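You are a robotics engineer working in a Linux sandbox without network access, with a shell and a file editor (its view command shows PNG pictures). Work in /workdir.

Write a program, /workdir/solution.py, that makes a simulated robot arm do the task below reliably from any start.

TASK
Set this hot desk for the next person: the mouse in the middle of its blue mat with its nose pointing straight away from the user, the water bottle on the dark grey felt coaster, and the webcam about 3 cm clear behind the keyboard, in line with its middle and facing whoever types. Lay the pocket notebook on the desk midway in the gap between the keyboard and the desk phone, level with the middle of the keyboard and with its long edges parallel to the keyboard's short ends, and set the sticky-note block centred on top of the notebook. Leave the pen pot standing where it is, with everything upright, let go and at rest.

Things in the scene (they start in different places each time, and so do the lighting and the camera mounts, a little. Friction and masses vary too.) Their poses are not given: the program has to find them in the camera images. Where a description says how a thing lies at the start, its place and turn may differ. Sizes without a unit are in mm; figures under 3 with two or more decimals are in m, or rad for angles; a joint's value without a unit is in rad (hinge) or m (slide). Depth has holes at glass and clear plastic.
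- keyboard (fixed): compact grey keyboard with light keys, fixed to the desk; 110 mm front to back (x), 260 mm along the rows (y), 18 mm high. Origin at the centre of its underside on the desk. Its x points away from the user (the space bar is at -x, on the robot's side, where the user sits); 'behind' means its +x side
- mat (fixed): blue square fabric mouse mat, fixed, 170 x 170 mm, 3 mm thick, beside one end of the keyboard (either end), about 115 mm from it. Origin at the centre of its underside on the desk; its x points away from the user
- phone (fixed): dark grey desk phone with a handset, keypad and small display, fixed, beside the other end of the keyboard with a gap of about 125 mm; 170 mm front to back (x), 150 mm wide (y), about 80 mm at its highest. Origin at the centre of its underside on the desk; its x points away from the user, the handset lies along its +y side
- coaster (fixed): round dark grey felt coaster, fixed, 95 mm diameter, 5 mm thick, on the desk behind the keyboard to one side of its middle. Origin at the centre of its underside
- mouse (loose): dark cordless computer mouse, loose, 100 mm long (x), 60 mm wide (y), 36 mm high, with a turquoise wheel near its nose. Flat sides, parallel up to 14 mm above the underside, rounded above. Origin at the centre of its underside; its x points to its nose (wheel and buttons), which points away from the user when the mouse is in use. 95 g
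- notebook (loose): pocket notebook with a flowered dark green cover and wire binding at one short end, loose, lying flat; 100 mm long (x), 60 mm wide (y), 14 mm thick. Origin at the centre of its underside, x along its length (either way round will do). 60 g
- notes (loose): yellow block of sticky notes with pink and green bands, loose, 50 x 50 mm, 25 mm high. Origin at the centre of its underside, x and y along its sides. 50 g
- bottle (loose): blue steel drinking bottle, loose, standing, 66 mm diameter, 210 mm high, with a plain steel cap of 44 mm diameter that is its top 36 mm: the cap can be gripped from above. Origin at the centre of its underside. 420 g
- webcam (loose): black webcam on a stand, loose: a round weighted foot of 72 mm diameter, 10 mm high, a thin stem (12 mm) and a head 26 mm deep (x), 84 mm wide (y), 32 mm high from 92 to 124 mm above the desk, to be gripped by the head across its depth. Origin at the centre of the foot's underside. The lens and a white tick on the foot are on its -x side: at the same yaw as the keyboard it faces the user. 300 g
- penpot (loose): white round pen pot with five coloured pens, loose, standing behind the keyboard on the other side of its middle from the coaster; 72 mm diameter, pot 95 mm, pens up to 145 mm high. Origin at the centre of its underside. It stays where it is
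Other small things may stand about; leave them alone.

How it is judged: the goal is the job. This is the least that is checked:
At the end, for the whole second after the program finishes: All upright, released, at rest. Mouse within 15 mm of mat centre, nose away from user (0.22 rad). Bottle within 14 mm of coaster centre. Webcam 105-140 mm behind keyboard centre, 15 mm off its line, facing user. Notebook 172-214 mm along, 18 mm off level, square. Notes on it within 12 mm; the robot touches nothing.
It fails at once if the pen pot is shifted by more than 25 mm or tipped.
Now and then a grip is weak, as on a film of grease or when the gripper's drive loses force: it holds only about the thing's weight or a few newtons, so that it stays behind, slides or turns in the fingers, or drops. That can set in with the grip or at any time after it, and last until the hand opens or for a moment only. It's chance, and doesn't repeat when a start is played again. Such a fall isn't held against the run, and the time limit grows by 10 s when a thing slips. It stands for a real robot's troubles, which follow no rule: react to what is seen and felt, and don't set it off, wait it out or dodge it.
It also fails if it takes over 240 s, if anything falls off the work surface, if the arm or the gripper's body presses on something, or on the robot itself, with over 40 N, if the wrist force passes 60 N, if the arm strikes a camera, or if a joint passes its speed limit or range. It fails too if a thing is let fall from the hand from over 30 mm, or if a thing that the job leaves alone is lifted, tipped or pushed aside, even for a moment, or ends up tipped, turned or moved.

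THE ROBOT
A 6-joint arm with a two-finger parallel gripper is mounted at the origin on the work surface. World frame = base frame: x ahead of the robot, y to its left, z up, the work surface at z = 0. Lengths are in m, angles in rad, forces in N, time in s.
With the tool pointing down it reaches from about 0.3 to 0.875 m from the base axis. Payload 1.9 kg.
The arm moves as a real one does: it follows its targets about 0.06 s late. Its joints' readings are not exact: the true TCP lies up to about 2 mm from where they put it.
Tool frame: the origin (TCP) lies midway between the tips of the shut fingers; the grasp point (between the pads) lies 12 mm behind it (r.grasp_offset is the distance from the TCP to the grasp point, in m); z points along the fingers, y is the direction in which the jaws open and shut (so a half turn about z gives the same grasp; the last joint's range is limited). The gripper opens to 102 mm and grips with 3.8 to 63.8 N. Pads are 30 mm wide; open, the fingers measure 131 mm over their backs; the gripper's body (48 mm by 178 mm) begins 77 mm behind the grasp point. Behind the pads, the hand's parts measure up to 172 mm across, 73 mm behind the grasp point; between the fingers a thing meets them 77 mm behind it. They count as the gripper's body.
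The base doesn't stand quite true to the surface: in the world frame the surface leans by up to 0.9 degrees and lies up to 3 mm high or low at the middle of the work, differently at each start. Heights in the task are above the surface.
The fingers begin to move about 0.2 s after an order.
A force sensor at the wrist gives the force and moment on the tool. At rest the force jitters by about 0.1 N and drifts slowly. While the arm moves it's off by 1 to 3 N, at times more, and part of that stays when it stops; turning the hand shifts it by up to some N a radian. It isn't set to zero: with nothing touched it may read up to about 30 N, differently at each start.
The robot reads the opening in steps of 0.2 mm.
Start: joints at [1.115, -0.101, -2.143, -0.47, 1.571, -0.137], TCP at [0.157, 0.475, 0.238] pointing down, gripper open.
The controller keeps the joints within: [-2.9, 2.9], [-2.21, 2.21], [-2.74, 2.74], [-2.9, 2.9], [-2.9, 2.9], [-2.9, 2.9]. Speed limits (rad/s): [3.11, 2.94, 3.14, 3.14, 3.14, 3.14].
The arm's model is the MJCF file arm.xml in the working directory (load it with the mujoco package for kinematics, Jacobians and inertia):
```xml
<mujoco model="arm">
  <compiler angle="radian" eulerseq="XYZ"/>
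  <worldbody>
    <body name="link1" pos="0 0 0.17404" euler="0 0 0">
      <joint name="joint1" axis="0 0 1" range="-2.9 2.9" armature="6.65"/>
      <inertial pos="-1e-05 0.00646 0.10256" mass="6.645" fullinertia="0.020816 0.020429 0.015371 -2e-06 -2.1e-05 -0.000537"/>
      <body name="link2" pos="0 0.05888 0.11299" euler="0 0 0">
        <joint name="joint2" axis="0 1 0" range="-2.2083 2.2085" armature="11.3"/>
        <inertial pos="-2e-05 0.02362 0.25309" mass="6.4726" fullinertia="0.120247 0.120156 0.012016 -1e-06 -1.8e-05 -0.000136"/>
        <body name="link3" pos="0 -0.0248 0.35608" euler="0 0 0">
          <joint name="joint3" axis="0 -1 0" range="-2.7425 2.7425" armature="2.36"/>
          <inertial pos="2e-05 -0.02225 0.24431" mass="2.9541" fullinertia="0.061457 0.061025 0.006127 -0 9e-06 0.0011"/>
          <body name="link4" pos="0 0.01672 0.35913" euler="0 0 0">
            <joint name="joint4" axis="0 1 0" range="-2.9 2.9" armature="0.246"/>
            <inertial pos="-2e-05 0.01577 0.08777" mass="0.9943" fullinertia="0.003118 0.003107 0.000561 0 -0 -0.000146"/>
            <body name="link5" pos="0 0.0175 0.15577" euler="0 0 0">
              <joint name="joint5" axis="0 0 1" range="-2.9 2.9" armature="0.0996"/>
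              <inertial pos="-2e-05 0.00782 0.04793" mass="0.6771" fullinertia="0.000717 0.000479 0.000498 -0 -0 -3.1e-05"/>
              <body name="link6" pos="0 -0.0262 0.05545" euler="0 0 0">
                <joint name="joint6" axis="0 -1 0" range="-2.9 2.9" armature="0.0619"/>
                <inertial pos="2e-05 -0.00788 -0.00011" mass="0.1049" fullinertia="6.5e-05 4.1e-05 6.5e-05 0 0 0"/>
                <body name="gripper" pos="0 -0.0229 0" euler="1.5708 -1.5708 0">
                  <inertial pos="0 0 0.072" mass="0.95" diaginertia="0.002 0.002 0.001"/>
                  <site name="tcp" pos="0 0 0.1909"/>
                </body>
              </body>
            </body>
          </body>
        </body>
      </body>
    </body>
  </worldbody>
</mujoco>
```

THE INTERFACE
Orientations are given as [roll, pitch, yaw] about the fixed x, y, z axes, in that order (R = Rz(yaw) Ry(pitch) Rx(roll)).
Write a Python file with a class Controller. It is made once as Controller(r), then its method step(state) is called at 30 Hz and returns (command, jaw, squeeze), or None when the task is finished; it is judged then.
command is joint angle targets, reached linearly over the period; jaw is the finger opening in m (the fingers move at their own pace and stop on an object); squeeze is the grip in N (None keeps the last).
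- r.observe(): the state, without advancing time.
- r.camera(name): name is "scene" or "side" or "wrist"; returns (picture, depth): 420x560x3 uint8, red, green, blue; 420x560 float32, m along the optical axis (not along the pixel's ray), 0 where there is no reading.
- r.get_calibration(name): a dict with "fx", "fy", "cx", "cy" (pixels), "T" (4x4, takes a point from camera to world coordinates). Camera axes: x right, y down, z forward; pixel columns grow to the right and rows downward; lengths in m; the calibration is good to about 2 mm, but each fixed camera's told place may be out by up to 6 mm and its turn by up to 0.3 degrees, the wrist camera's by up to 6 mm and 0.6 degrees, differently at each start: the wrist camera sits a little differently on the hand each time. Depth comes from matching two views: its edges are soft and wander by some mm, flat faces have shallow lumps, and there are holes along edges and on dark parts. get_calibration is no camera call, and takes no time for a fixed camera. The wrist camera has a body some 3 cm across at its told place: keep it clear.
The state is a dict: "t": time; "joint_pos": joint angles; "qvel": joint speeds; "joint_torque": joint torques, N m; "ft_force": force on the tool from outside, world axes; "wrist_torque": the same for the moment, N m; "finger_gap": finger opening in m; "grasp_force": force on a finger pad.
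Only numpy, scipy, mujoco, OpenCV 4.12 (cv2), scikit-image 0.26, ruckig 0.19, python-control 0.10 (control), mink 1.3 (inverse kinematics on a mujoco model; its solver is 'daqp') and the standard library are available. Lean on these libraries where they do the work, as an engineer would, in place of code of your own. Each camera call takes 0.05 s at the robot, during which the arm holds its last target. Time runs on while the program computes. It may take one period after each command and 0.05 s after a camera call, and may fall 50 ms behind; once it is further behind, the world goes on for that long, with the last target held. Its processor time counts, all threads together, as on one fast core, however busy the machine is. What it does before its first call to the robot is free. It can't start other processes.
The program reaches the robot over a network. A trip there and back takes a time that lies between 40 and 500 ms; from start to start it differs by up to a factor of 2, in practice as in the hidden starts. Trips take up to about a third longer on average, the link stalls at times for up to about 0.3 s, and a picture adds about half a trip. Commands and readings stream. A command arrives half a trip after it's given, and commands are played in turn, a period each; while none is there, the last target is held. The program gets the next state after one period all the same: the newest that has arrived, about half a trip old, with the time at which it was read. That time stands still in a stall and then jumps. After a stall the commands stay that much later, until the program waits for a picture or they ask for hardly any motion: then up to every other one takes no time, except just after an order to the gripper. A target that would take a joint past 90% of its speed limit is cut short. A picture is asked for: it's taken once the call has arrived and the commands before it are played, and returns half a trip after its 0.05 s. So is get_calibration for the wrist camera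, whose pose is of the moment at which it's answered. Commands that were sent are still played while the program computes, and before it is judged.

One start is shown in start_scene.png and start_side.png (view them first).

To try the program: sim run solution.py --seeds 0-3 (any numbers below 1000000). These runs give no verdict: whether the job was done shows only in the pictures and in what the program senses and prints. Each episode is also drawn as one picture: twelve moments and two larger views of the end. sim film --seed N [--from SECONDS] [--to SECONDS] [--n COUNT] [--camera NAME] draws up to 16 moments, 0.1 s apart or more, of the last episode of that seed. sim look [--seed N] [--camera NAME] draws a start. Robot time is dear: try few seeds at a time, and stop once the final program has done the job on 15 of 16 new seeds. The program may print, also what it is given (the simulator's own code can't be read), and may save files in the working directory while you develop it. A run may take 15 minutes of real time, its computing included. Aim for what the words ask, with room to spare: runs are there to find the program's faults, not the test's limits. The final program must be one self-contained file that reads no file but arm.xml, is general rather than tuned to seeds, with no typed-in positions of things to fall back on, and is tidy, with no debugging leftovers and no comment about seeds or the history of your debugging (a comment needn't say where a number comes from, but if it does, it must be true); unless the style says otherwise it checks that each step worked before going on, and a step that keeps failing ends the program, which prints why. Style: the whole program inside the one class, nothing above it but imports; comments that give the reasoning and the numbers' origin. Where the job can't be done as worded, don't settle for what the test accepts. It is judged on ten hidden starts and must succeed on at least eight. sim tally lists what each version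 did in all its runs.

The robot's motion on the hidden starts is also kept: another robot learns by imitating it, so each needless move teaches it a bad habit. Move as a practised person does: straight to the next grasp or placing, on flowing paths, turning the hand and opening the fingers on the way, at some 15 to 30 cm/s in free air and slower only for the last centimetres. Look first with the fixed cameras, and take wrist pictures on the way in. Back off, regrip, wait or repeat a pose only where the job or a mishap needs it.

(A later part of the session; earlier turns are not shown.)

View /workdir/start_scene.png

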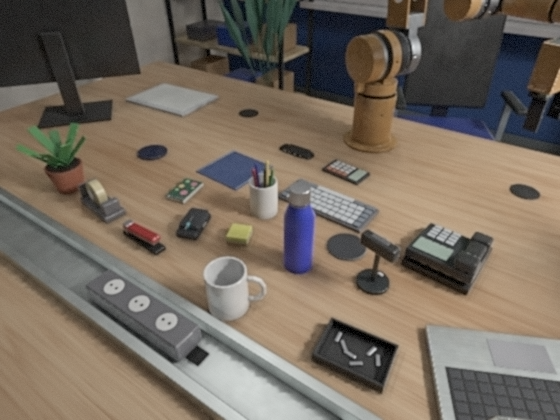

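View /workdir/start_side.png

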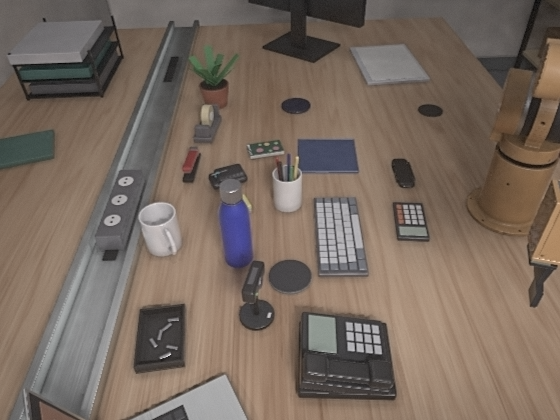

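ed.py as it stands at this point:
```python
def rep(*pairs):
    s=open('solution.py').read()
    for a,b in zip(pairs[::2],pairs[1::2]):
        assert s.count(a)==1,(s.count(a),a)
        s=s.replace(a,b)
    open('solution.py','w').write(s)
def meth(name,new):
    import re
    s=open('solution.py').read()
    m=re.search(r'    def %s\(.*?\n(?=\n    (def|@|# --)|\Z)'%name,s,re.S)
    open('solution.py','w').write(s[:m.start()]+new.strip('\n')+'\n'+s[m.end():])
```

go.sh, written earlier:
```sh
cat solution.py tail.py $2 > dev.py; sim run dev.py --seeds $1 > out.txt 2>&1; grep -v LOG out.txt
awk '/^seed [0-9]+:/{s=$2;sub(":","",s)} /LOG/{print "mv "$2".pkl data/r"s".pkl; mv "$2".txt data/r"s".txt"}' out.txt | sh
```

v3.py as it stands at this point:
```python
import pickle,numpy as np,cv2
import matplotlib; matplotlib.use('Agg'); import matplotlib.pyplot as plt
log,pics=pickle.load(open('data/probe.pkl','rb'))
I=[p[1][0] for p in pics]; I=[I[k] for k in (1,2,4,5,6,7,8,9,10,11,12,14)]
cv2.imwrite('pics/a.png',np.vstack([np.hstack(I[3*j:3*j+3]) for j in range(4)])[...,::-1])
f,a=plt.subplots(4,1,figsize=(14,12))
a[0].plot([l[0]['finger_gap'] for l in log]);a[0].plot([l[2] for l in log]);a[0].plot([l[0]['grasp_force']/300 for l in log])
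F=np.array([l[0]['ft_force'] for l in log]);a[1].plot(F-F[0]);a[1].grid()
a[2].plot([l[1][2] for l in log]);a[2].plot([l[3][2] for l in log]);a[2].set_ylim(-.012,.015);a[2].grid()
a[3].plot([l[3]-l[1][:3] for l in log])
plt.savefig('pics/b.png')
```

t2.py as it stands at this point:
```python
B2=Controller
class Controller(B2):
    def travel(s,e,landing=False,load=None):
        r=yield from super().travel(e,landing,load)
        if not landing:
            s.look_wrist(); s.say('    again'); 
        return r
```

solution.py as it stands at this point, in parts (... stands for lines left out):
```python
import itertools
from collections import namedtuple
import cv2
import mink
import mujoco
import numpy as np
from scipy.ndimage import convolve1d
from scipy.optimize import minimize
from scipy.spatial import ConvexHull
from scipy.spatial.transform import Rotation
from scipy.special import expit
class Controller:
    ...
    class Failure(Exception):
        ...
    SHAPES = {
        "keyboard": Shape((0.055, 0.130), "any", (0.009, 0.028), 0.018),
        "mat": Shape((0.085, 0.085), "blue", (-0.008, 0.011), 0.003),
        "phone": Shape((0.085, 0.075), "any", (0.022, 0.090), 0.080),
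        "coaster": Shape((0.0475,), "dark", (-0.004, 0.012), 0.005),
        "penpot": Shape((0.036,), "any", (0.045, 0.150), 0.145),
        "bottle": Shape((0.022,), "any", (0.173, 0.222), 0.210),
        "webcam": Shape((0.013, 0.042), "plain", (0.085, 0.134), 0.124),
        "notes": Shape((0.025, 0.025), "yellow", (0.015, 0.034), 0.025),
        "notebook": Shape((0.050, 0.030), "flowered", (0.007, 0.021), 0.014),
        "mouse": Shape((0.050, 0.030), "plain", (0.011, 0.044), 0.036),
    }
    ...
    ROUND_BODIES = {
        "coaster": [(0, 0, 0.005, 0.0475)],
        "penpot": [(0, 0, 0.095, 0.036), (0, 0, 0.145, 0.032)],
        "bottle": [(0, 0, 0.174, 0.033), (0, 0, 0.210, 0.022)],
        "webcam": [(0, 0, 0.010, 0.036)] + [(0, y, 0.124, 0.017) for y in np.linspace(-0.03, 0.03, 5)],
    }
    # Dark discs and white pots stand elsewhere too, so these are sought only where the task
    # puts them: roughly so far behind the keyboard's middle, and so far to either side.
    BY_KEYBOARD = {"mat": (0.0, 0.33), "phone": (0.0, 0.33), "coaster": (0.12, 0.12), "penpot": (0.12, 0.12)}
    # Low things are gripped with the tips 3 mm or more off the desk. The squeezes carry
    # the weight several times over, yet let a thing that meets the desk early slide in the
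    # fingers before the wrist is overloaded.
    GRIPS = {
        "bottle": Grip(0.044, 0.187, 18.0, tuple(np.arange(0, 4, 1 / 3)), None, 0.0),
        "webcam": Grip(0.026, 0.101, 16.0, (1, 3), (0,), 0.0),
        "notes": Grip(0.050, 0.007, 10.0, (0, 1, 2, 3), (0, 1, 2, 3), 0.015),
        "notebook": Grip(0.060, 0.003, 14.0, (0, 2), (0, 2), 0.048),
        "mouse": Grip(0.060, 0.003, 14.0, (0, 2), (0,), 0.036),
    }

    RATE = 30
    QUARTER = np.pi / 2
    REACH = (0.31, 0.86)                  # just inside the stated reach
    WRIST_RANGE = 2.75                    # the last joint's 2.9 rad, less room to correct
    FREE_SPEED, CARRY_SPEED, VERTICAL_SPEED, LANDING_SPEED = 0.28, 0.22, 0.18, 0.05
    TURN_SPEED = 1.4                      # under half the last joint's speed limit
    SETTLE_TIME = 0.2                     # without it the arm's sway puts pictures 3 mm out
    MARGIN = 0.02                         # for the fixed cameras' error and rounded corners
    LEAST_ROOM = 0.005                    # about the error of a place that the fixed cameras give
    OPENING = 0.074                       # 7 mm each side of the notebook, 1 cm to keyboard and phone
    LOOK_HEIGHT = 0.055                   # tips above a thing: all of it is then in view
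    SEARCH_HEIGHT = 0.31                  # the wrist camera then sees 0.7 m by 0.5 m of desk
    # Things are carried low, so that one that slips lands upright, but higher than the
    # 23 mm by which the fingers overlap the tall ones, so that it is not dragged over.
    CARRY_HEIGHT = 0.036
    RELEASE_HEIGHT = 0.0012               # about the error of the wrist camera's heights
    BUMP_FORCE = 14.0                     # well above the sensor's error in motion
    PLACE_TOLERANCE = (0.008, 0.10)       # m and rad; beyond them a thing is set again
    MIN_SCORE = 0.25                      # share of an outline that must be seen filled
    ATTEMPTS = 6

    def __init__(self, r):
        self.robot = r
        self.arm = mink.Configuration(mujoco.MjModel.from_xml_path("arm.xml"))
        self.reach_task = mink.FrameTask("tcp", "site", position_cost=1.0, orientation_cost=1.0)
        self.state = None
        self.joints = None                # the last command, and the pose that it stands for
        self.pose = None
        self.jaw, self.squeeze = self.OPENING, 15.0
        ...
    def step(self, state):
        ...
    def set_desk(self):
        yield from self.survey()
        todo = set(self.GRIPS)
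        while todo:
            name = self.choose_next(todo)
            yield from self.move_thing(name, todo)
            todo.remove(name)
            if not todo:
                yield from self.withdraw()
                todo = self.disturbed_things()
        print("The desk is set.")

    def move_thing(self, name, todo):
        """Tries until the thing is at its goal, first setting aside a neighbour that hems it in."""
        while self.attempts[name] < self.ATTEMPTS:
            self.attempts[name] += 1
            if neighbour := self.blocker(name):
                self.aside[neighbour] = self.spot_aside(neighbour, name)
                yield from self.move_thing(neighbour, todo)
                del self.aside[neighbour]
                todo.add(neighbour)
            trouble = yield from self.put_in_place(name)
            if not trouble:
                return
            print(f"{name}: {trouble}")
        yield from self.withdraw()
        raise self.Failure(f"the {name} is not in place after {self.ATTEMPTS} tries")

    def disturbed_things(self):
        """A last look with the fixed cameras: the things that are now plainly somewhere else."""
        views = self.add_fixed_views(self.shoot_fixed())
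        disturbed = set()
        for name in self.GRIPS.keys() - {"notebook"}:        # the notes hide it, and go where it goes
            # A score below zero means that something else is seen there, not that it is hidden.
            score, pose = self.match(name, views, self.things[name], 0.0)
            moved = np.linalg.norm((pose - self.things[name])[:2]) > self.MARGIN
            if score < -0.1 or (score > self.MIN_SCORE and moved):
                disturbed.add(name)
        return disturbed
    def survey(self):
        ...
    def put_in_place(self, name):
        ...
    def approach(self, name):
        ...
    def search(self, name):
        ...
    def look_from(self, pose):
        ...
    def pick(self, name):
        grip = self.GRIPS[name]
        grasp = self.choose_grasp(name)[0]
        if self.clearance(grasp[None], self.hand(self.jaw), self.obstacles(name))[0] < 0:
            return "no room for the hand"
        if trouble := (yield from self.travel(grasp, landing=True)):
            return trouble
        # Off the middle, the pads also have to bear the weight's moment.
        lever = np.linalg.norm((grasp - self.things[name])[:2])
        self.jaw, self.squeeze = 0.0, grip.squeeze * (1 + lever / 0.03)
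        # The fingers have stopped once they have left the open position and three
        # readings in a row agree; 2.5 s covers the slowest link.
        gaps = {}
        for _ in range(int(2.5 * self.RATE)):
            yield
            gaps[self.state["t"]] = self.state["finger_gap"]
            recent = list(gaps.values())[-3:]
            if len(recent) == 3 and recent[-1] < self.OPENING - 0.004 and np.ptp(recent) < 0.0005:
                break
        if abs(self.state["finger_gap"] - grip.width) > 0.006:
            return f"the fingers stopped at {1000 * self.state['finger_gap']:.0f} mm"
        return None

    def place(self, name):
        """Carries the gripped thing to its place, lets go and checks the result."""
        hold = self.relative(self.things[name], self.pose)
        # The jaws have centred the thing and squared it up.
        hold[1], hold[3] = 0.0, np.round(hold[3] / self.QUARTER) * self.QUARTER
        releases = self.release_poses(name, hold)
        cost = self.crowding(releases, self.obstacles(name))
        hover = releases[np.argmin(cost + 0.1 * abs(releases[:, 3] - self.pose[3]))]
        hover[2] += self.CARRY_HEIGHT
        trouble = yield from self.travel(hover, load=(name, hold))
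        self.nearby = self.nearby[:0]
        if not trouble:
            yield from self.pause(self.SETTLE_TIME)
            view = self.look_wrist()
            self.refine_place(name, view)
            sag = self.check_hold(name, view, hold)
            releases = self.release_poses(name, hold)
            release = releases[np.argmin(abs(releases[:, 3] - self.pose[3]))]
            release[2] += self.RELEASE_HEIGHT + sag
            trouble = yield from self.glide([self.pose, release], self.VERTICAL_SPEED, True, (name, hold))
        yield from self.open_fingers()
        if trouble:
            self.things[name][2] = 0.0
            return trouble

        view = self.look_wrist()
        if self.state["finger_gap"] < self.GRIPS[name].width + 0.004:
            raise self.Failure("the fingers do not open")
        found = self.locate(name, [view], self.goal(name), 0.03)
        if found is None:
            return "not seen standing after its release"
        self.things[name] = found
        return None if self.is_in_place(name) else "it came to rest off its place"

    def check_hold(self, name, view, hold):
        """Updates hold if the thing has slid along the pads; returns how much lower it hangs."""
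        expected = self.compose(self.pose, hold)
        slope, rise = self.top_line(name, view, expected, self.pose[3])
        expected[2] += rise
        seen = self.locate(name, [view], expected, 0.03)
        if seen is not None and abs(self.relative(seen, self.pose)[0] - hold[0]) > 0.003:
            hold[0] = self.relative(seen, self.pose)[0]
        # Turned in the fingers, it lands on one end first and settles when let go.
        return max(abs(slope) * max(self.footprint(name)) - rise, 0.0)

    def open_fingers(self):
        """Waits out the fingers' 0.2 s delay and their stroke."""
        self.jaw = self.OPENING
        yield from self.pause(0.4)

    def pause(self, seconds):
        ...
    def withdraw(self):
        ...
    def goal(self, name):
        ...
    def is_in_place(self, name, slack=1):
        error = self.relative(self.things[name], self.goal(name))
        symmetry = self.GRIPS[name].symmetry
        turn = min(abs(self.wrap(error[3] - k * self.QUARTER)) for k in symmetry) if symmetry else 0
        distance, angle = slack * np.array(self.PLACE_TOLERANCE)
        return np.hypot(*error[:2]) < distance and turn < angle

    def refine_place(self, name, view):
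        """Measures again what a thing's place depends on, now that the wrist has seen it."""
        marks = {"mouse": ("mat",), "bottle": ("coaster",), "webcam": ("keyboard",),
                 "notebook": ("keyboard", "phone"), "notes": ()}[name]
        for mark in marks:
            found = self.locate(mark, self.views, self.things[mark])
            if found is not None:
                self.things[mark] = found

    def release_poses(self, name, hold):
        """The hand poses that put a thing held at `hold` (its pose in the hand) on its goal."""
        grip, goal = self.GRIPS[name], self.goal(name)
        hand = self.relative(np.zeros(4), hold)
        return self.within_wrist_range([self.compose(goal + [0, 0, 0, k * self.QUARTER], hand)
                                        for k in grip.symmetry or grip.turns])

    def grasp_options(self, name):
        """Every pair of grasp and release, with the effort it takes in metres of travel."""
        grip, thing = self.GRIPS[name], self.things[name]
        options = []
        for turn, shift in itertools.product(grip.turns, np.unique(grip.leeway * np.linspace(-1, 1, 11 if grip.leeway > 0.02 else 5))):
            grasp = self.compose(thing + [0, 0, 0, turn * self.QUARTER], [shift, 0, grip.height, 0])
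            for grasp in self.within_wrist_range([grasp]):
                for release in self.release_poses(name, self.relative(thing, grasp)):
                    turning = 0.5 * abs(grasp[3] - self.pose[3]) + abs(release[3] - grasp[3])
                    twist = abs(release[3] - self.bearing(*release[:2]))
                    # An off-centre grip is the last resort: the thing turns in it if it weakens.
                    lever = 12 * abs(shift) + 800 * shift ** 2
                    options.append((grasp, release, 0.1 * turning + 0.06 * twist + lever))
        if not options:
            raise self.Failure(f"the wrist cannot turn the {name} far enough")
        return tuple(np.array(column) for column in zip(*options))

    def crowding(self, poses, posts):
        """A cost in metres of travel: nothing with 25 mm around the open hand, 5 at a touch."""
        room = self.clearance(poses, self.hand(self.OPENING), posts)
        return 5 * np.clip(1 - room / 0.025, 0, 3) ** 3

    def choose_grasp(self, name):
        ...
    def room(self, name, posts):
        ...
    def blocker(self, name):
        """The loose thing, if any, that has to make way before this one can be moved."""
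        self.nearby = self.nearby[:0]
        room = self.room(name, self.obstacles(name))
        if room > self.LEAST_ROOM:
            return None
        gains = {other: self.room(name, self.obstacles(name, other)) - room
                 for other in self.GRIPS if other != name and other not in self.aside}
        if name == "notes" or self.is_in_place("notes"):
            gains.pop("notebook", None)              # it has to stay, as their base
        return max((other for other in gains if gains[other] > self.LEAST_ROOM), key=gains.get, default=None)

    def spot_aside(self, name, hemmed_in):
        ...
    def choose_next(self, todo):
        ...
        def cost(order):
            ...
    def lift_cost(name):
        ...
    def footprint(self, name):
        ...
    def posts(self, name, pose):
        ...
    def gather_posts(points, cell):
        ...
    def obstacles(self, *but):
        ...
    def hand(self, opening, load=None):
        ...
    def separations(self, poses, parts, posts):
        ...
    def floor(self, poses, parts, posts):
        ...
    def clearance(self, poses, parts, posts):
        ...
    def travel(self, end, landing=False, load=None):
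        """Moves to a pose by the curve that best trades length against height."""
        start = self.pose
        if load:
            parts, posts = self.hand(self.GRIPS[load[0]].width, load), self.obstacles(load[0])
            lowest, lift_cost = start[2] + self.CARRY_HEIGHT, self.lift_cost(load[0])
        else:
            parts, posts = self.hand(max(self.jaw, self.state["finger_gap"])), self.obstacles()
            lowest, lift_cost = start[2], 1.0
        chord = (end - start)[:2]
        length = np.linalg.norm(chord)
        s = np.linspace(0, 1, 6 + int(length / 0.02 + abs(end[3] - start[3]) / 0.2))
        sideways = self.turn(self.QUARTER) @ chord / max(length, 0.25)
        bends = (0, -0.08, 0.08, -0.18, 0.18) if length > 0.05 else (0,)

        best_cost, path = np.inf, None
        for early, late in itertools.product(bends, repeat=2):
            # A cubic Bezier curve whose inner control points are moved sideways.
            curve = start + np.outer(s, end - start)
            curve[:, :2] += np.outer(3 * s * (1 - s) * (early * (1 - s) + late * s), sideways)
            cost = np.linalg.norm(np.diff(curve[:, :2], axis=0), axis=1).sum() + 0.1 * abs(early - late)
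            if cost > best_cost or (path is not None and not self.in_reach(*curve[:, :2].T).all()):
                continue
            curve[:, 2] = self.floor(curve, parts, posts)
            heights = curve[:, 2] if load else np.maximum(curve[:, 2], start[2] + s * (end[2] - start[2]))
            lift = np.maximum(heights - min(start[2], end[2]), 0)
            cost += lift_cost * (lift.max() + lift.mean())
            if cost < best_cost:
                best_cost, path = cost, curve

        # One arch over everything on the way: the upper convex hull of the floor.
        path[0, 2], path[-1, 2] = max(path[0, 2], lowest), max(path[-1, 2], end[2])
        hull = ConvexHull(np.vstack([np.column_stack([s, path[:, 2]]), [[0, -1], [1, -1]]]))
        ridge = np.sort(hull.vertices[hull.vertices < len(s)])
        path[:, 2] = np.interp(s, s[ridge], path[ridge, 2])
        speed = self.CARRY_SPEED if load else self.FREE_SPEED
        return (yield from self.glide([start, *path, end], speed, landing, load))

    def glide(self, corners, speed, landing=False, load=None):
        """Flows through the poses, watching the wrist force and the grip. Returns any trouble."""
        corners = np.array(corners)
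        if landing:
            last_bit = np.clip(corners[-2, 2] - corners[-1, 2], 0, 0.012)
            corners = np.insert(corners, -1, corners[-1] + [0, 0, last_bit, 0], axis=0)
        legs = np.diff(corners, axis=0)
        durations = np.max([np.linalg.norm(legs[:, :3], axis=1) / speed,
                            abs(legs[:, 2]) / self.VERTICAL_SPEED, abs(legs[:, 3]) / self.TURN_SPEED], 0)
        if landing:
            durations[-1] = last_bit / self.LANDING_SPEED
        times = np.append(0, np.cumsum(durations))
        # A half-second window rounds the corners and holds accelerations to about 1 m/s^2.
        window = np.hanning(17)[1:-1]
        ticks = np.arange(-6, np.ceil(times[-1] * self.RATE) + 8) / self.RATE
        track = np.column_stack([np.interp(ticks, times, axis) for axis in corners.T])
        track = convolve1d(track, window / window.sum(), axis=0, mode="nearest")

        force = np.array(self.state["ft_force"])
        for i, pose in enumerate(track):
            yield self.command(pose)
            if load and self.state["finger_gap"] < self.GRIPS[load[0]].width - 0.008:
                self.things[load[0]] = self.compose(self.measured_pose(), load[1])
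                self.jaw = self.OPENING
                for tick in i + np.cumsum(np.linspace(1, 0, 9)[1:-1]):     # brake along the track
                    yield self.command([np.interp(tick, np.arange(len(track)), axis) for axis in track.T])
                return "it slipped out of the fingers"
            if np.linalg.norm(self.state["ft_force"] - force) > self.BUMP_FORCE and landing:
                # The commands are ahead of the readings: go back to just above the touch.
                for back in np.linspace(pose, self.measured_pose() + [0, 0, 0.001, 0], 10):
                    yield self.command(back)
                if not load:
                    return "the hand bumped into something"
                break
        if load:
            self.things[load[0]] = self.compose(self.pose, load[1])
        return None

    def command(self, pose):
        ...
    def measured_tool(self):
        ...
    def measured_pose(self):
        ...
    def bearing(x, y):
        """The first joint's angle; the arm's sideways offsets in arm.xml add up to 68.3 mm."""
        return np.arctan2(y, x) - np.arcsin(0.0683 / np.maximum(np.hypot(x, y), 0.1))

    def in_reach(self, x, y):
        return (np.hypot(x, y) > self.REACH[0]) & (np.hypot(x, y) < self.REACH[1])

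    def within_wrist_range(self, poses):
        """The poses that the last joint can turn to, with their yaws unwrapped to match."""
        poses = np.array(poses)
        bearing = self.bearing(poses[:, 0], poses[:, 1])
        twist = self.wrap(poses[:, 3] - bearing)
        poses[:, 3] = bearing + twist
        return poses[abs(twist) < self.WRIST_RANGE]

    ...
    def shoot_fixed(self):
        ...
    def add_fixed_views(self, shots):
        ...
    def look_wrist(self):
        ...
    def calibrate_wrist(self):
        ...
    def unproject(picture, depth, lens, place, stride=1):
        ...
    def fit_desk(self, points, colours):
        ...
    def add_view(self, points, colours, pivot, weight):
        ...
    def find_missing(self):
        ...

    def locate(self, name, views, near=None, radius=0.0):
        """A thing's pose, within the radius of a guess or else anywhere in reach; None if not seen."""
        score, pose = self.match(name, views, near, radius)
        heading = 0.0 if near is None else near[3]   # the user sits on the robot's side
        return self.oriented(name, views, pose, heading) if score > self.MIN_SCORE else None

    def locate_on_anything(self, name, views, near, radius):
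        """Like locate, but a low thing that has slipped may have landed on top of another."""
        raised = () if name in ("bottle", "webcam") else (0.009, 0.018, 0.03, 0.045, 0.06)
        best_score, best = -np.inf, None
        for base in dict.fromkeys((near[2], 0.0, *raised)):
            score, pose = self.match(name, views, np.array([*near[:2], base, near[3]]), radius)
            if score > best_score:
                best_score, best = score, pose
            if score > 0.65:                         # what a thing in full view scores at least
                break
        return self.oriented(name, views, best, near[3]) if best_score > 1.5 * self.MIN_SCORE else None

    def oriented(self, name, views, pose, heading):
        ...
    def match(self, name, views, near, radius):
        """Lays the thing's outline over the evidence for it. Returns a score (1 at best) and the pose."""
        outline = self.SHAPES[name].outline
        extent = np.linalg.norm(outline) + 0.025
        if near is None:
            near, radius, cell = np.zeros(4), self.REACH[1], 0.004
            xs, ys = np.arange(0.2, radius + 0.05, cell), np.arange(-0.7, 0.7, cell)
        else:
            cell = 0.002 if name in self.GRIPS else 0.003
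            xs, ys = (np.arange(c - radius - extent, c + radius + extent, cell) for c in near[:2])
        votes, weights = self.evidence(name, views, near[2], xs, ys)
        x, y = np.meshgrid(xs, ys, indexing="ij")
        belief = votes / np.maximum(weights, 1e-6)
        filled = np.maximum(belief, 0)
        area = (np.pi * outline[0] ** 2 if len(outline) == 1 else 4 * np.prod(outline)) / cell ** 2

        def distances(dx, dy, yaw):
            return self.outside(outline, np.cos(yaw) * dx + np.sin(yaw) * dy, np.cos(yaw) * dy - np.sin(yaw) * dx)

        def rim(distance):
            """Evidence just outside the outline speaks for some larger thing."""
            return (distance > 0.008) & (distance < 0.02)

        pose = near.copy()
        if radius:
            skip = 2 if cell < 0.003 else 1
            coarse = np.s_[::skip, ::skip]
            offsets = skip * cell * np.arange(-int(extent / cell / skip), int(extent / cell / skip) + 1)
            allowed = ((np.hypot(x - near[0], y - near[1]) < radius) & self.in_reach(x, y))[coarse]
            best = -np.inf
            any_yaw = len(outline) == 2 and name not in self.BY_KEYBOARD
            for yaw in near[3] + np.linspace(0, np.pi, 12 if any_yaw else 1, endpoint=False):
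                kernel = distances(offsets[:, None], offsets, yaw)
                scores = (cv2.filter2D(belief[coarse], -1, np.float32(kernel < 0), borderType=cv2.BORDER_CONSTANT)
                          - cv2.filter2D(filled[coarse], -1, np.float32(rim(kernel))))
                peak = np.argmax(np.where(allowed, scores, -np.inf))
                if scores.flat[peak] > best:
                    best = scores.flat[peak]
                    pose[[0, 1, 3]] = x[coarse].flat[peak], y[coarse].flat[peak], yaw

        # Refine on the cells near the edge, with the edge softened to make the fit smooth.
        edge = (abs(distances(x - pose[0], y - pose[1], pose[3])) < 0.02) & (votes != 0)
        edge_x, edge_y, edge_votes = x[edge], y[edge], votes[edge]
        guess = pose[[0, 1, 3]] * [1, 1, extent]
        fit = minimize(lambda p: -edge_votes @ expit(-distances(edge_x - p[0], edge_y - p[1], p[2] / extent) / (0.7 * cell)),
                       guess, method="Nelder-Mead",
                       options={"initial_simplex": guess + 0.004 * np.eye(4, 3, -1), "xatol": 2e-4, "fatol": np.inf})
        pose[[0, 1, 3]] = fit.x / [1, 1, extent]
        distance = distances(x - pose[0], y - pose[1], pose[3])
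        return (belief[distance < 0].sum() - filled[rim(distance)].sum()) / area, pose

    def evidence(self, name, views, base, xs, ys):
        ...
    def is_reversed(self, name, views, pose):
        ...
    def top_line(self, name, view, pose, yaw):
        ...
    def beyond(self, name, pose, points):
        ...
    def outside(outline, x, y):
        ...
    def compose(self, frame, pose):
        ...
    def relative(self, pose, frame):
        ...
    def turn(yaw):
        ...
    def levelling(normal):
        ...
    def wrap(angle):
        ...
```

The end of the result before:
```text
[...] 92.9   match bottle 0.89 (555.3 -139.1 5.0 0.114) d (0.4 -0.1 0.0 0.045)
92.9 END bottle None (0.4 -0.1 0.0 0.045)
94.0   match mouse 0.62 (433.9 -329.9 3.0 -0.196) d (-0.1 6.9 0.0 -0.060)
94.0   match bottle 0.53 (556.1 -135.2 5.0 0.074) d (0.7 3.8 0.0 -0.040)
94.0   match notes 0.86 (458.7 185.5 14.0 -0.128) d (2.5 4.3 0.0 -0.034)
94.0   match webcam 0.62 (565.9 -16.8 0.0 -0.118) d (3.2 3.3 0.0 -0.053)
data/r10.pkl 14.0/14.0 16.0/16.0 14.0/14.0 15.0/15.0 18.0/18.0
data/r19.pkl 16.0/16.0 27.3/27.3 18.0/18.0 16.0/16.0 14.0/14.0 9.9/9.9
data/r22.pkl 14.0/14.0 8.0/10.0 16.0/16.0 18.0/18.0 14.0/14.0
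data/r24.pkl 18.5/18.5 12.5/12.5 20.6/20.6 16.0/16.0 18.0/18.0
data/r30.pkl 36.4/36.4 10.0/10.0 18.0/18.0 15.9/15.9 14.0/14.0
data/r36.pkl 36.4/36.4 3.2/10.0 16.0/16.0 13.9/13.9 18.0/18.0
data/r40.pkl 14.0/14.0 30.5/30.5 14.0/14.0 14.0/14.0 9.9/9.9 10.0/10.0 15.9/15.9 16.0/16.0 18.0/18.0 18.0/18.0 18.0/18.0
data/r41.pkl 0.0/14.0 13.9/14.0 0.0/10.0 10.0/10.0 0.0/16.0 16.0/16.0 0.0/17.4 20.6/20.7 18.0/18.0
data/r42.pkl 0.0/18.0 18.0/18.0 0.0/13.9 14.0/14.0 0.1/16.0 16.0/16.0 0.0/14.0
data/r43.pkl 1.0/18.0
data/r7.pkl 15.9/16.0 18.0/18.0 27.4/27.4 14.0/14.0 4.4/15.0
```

```bash
cd /workdir; python - <<'E'
import pickle,numpy as np
import matplotlib; matplotlib.use('Agg'); import matplotlib.pyplot as plt
f,a=plt.subplots(3,1,figsize=(12,8))
for x,s in zip(a,(7,22,36)):
    log=[l for l in pickle.load(open(f'data/r{s}.pkl','rb'))[0] if abs(l[0]['finger_gap']-.05)<.001 and l[0]['grasp_force']>0];t=[l[0]['t'] for l in log]
    x.plot(t,[l[0]['grasp_force'] for l in log],'k');x.plot(t,[l[1][2]*100 for l in log],'k:');x.plot(t,[l[0]['ft_force']-log[0][0]['ft_force'] for l in log])
plt.tight_layout();plt.savefig('pics/b.png')
from ed import rep,meth
meth('move_thing','''
    def move_thing(self, name, todo):
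        """Tries until the thing is at its goal, first setting aside a neighbour that hems it in."""
        trouble = None
        while self.attempts[name] < self.ATTEMPTS:
            self.attempts[name] += 1
            # After a slip its pose is only a guess, which is no reason to move a neighbour.
            if trouble in (None, self.NO_ROOM) and (neighbour := self.blocker(name)):
                self.aside[neighbour] = self.spot_aside(neighbour, name)
                yield from self.move_thing(neighbour, todo)
                del self.aside[neighbour]
                todo.add(neighbour)
            elif trouble == self.NO_ROOM:
                break
            trouble = yield from self.put_in_place(name)
            self.nearby = self.nearby[:0]
            if not trouble:
                return
            print(f"{name}: {trouble}")
        yield from self.withdraw()
        raise self.Failure(f"could not place the {name} in {self.attempts[name]} tries")
''')
rep('''        self.nearby = self.nearby[:0]
        room =''','''        room =''',
'''load=(name, hold))
        self.nearby = self.nearby[:0]
''','''load=(name, hold))
''',
'''    ATTEMPTS = 6
''','''    ATTEMPTS = 6
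    NO_ROOM = "there is no room for the hand"
    SLIPPED = "it slipped out of the fingers"
''',
'return "it slipped out of the fingers"','return self.SLIPPED',
'''            return "no room for the hand"
''','''            # Perhaps a neighbour is not where it was thought to be.
            for other in self.GRIPS.keys() - {name}:
                self.remeasure(other, self.views[-1:], 0.04)
            return self.NO_ROOM
''',
'''            found = self.locate(mark, self.views, self.things[mark])
            if found is not None:
                self.things[mark] = found
''','''            self.remeasure(mark, self.views)
''',
'''    def locate_on_anything''','''    def remeasure(self, name, views, radius=0.0):
        found = self.locate(name, views, self.things[name], radius)
        if found is not None:
            self.things[name] = found

    def locate_on_anything''',
'refine_place(self, name, view)','refine_place(self, name)',
'guess, method="Nelder-Mead",','guess, method="Nelder-Mead", bounds=guess[:, None] + [-0.03, 0.03],',
'''if load and self.state["finger_gap"] < self.GRIPS[load[0]].width - 0.008:''','''if load and self.has_lost(load[0]):''',
'''    def open_fingers''','''    def has_lost(self, name):
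        return self.state["finger_gap"] < self.GRIPS[name].width - 0.004

    def carry_height(self, name):
        """Things are carried low, so that one that slips lands upright, but high enough for it
        to fall clear of the fingers, which would otherwise drag it over."""
        return max(self.SHAPES[name].height - self.GRIPS[name].height + 0.006, 0.025)

    def open_fingers''',
'''    # Things are carried low, so that one that slips lands upright, but higher than the
    # 23 mm by which the fingers overlap the tall ones, so that it is not dragged over.
    CARRY_HEIGHT = 0.036
''','','start[2] + self.CARRY_HEIGHT','start[2] + self.carry_height(load[0])',
'Grip(0.044, 0.187','Grip(0.044, 0.191',
'grip.width) > 0.006','grip.width) > 0.004',
'''            if np.linalg.norm(self.state["ft_force"] - force) > self.BUMP_FORCE and landing:''',
'''            # On the way, lifting and turning shift the reading as well.
            if np.linalg.norm(self.state["ft_force"] - force) > self.BUMP_FORCE * (1 if landing else 2):''',
'''                if not load:
                    return "the hand bumped''','''                if not landing:
                    raise self.Failure("the hand ran into something unseen")
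                if not load:
                    return "the hand bumped''',
'''        if name == "notes" or self.is_in_place("notes"):
            gains.pop("notebook", None)              # it has to stay, as their base
''','''        if name == "notes" or self.is_in_place("notes"):
            gains.pop("notebook", None)              # it has to stay, as the notes' base
''')
meth('place','''
    def place(self, name):
        """Carries the gripped thing to its place, lets go and checks the result."""
        trouble = yield from self.carry(name)
        yield from self.open_fingers()
        if trouble:
            self.things[name][2] = 0.0
            return trouble
        view = self.look_wrist()
        if self.state["finger_gap"] < self.GRIPS[name].width + 0.004:
            raise self.Failure("the fingers do not open")
        found = self.locate(name, [view], self.goal(name), 0.03)
        if found is None:
            return "it was not seen standing after its release"
        self.things[name] = found
        return None if self.is_in_place(name) else "it came to rest off its place"

    def carry(self, name):
        """Takes the thing to just above its place, looks, and sets it down. Returns any trouble."""
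        hold = self.relative(self.things[name], self.pose)
        # The jaws have centred the thing and squared it up.
        hold[1], hold[3] = 0.0, np.round(hold[3] / self.QUARTER) * self.QUARTER
        releases = self.release_poses(name, hold)
        cost = self.crowding(releases, self.obstacles(name)) + self.turning_cost(self.pose, releases.T)
        hover = releases[np.argmin(cost)]
        hover[2] = max(hover[2] + self.MARGIN, self.carry_height(name) - hold[2])
        if trouble := (yield from self.travel(hover, load=(name, hold))):
            return trouble
        yield from self.pause(self.SETTLE_TIME)
        view = self.look_wrist()
        if self.has_lost(name):
            return self.SLIPPED
        self.refine_place(name)
        sag = self.check_hold(name, view, hold)
        releases = self.release_poses(name, hold, spare=0.03)
        release = releases[np.argmin(abs(releases[:, 3] - self.pose[3]))]
        release[2] += self.RELEASE_HEIGHT + sag
        return (yield from self.glide([self.pose, release], self.VERTICAL_SPEED, True, (name, hold)))
''')
rep('''        if seen is not None and abs(self.relative(seen, self.pose)[0] - hold[0]) > 0.003:
            hold[0] = self.relative(seen, self.pose)[0]
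''','''        if seen is not None:
            # It is the top that is seen, and the underside that has to land on the place.
            underside = self.relative(seen, self.pose)[0] + slope * self.SHAPES[name].height
            if abs(underside - hold[0]) > 0.003 + 0.03 * self.SHAPES[name].height:       # beyond the noise
                hold[0] = underside
''',
'''                    turning = 0.5 * abs(grasp[3] - self.pose[3]) + abs(release[3] - grasp[3])
                    twist = abs(release[3] - self.bearing(*release[:2]))
''','''                    turning = 0.05 * abs(grasp[3] - self.pose[3]) + self.turning_cost(grasp, release)
''','0.1 * turning + 0.06 * twist + lever','turning + lever',
'''    def crowding''','''    def turning_cost(self, grasp, release):
        """In metres of travel: turning the loaded hand, and leaving the wrist twisted."""
        return 0.1 * abs(release[3] - grasp[3]) + 0.06 * abs(release[3] - self.bearing(*release[:2]))

    def crowding''',
'def release_poses(self, name, hold):','def release_poses(self, name, hold, spare=0.15):',
'grip.symmetry or grip.turns])','grip.symmetry or grip.turns], spare)',
'def within_wrist_range(self, poses):','def within_wrist_range(self, poses, spare=0.15):',
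'can turn to, with their yaws unwrapped to match.','can turn to with some angle to spare, yaws unwrapped to match.',
'< self.WRIST_RANGE]','< self.WRIST_RANGE - spare]',
"WRIST_RANGE = 2.75                    # the last joint's 2.9 rad, less room to correct","WRIST_RANGE = 2.9                     # of the last joint, as stated")
E
sh go.sh 41-44 t3.py
```

View /workdir/pics/b.png

```text
seed 41: ran (93.56 s, 1.15 s of it while the program computed)
  peaks (forces smoothed over 0.04 s; joint_speed as a share of its limit): {'wrist_N': 52.15, 'joint_speed': 0.49}
  printed:
    inject notebook 0.36 (519.1 -58.1 55.3 -0.114)
    11 notebook (38.8 -187.7 0.0 -0.103) 
    notebook: it slipped out of the fingers
    20 notebook (23.2 0.3 0.0 0.001) sag 0.0 dx -20.1
    notebook: it came to rest off its place
    28 notebook (0.5 0.1 0.0 0.004) sag 0.0 dx 0.0
    inject notes 0.13 (610.0 259.0 56.6 -1.258)
    34 notes (144.1 57.1 -14.0 0.188) 
    notes: it slipped out of the fingers
    43 notes (-0.7 -1.7 0.0 0.026) sag 0.0 dx 0.0
    inject webcam 0.73 (586.2 0.8 148.5 1.552)
    51 webcam (-0.0 -0.0 0.0 0.000) 
    webcam: it slipped out of the fingers
    57 webcam (-0.6 1.8 0.0 0.002) sag 0.0 dx 0.0
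    inject mouse 0.23 (647.4 -108.1 56.9 0.405)
    64 mouse (143.5 203.7 -3.0 0.267) 
    mouse: it slipped out of the fingers
    74 mouse (-0.1 -0.4 0.0 0.004) sag 2.9 dx 0.0
    inject bottle 0.02 (606.9 -316.7 206.5 -0.476)
    81 bottle (41.3 -120.9 -5.0 -0.520) 
    bottle: it slipped out of the fingers
    90 bottle (-0.2 1.0 0.0 0.043) sag 0.0 dx 0.0
    The desk is set.
seed 42: ran (66.03 s, 0.82 s of it while the program computed)
  peaks (forces smoothed over 0.04 s; joint_speed as a share of its limit): {'wrist_N': 5.94, 'joint_speed': 0.43}
  printed:
    inject bottle 0.77 (572.9 111.9 216.0 0.060)
    10 bottle (0.0 0.0 -5.0 0.000) 
    bottle: it slipped out of the fingers
    12 bottle (-3.1 -0.0 -0.4 0.051) 
    inject mouse 0.28 (540.1 259.8 42.0 0.243)
    17 mouse (162.3 -67.3 -3.0 0.268) 
    mouse: it slipped out of the fingers
    25 mouse (1.3 0.9 0.0 -0.006) sag 0.0 dx 0.0
    inject webcam 0.45 (615.1 -2.3 130.0 1.518)
    32 webcam (0.0 0.0 0.0 0.000) 
    webcam: it slipped out of the fingers
    39 webcam (0.2 1.5 0.0 0.009) sag 1.3 dx 0.0
    inject notebook 0.09 (658.9 -176.3 44.5 -0.232)
    45 notebook (233.0 84.2 0.0 -0.306) 
    notebook: it slipped out of the fingers
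    54 notebook (0.7 0.3 0.0 -0.003) sag 0.3 dx 0.0
    inject notes 0.88 (451.9 -226.1 88.4 -1.411)
    61 notes (0.0 0.0 -14.0 -1.571) 
    notes: it slipped out of the fingers
    63 notes (6.7 -0.1 -0.2 -1.513) 
    The desk is set.
seed 43: ran (84.51 s, 0.87 s of it while the program computed)
  peaks (forces smoothed over 0.04 s; joint_speed as a share of its limit): {'wrist_N': 6.39, 'joint_speed': 0.41}
  printed:
    inject bottle 0.10 (668.4 -160.1 213.2 0.093)
    10 bottle (41.1 -18.2 -5.0 0.011) 
    bottle: it slipped out of the fingers
    16 bottle (1.4 0.7 0.0 0.015) sag 0.9 dx 0.0
    inject notebook 0.00 (696.9 -42.2 22.3 -0.291)
    22 notebook (243.4 160.0 0.0 -0.338) 
    notebook: it slipped out of the fingers
    27 notebook (259.7 150.2 0.0 -0.355) 
    notebook: it slipped out of the fingers
    36 notebook (1.4 -0.1 0.0 0.012) sag 0.0 dx 0.0
    inject notes 0.90 (419.0 -165.2 44.4 -1.429)
    46 notes (-0.0 -0.0 -14.0 -0.000) 
    notes: it slipped out of the fingers
    52 notes (0.5 -0.2 0.0 -0.003) sag 0.6 dx 0.0
    inject webcam 0.69 (627.2 -34.7 142.2 -1.550)
    60 webcam (0.0 0.0 0.0 0.000) 
    webcam: it slipped out of the fingers
    66 webcam (0.7 -0.7 0.0 0.001) sag 0.8 dx 0.0
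    inject mouse 0.89 (454.9 313.0 42.0 0.082)
    74 mouse (0.0 0.0 -3.0 0.000) 
    mouse: it slipped out of the fingers
    81 mouse (0.1 0.6 0.0 0.011) sag 2.0 dx 0.0
    The desk is set.
seed 44: ran (76.3 s, 0.88 s of it while the program computed)
  peaks (forces smoothed over 0.04 s; joint_speed as a share of its limit): {'wrist_N': 5.71, 'joint_speed': 0.47}
  printed:
    inject notebook 0.04 (633.8 -170.5 27.1 0.158)
    10 notebook (139.8 -10.1 0.0 0.047) 
    notebook: it slipped out of the fingers
    17 notebook (1.6 0.1 0.0 -0.000) sag 0.0 dx 0.0
    24 notes (180.4 449.2 -14.0 0.450) 
    notes: it slipped out of the fingers
    29 notes (174.2 446.2 -14.0 0.449) 
    notes: it slipped out of the fingers
    37 notes (1.1 0.2 0.0 -0.007) sag 0.0 dx 0.0
    inject webcam 0.25 (590.8 -234.8 137.0 -0.998)
    44 webcam (28.5 -211.7 0.0 0.368) 
    webcam: it slipped out of the fingers
    51 webcam (-0.6 -1.4 0.0 -0.001) sag 0.0 dx 0.0
    inject bottle 0.67 (576.1 -55.6 216.0 -0.412)
    58 bottle (0.0 0.0 -5.0 -0.524) 
    bottle: it slipped out of the fingers
    59 bottle (5.0 3.2 -0.0 -0.503) 
    inject mouse 0.12 (667.1 191.8 42.0 -0.304)
    65 mouse (248.9 -116.1 -3.0 -0.293) 
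    mouse: it slipped out of the fingers
    73 mouse (0.3 0.6 0.0 -0.036) sag 0.4 dx 0.0
    The desk is set.
seed 41 drawn, picture: /workdir/pics/film_68_41.png
seed 42 drawn, picture: /workdir/pics/film_68_42.png
seed 43 drawn, picture: /workdir/pics/film_68_43.png
seed 44 drawn, picture: /workdir/pics/film_68_44.png
4 run
```

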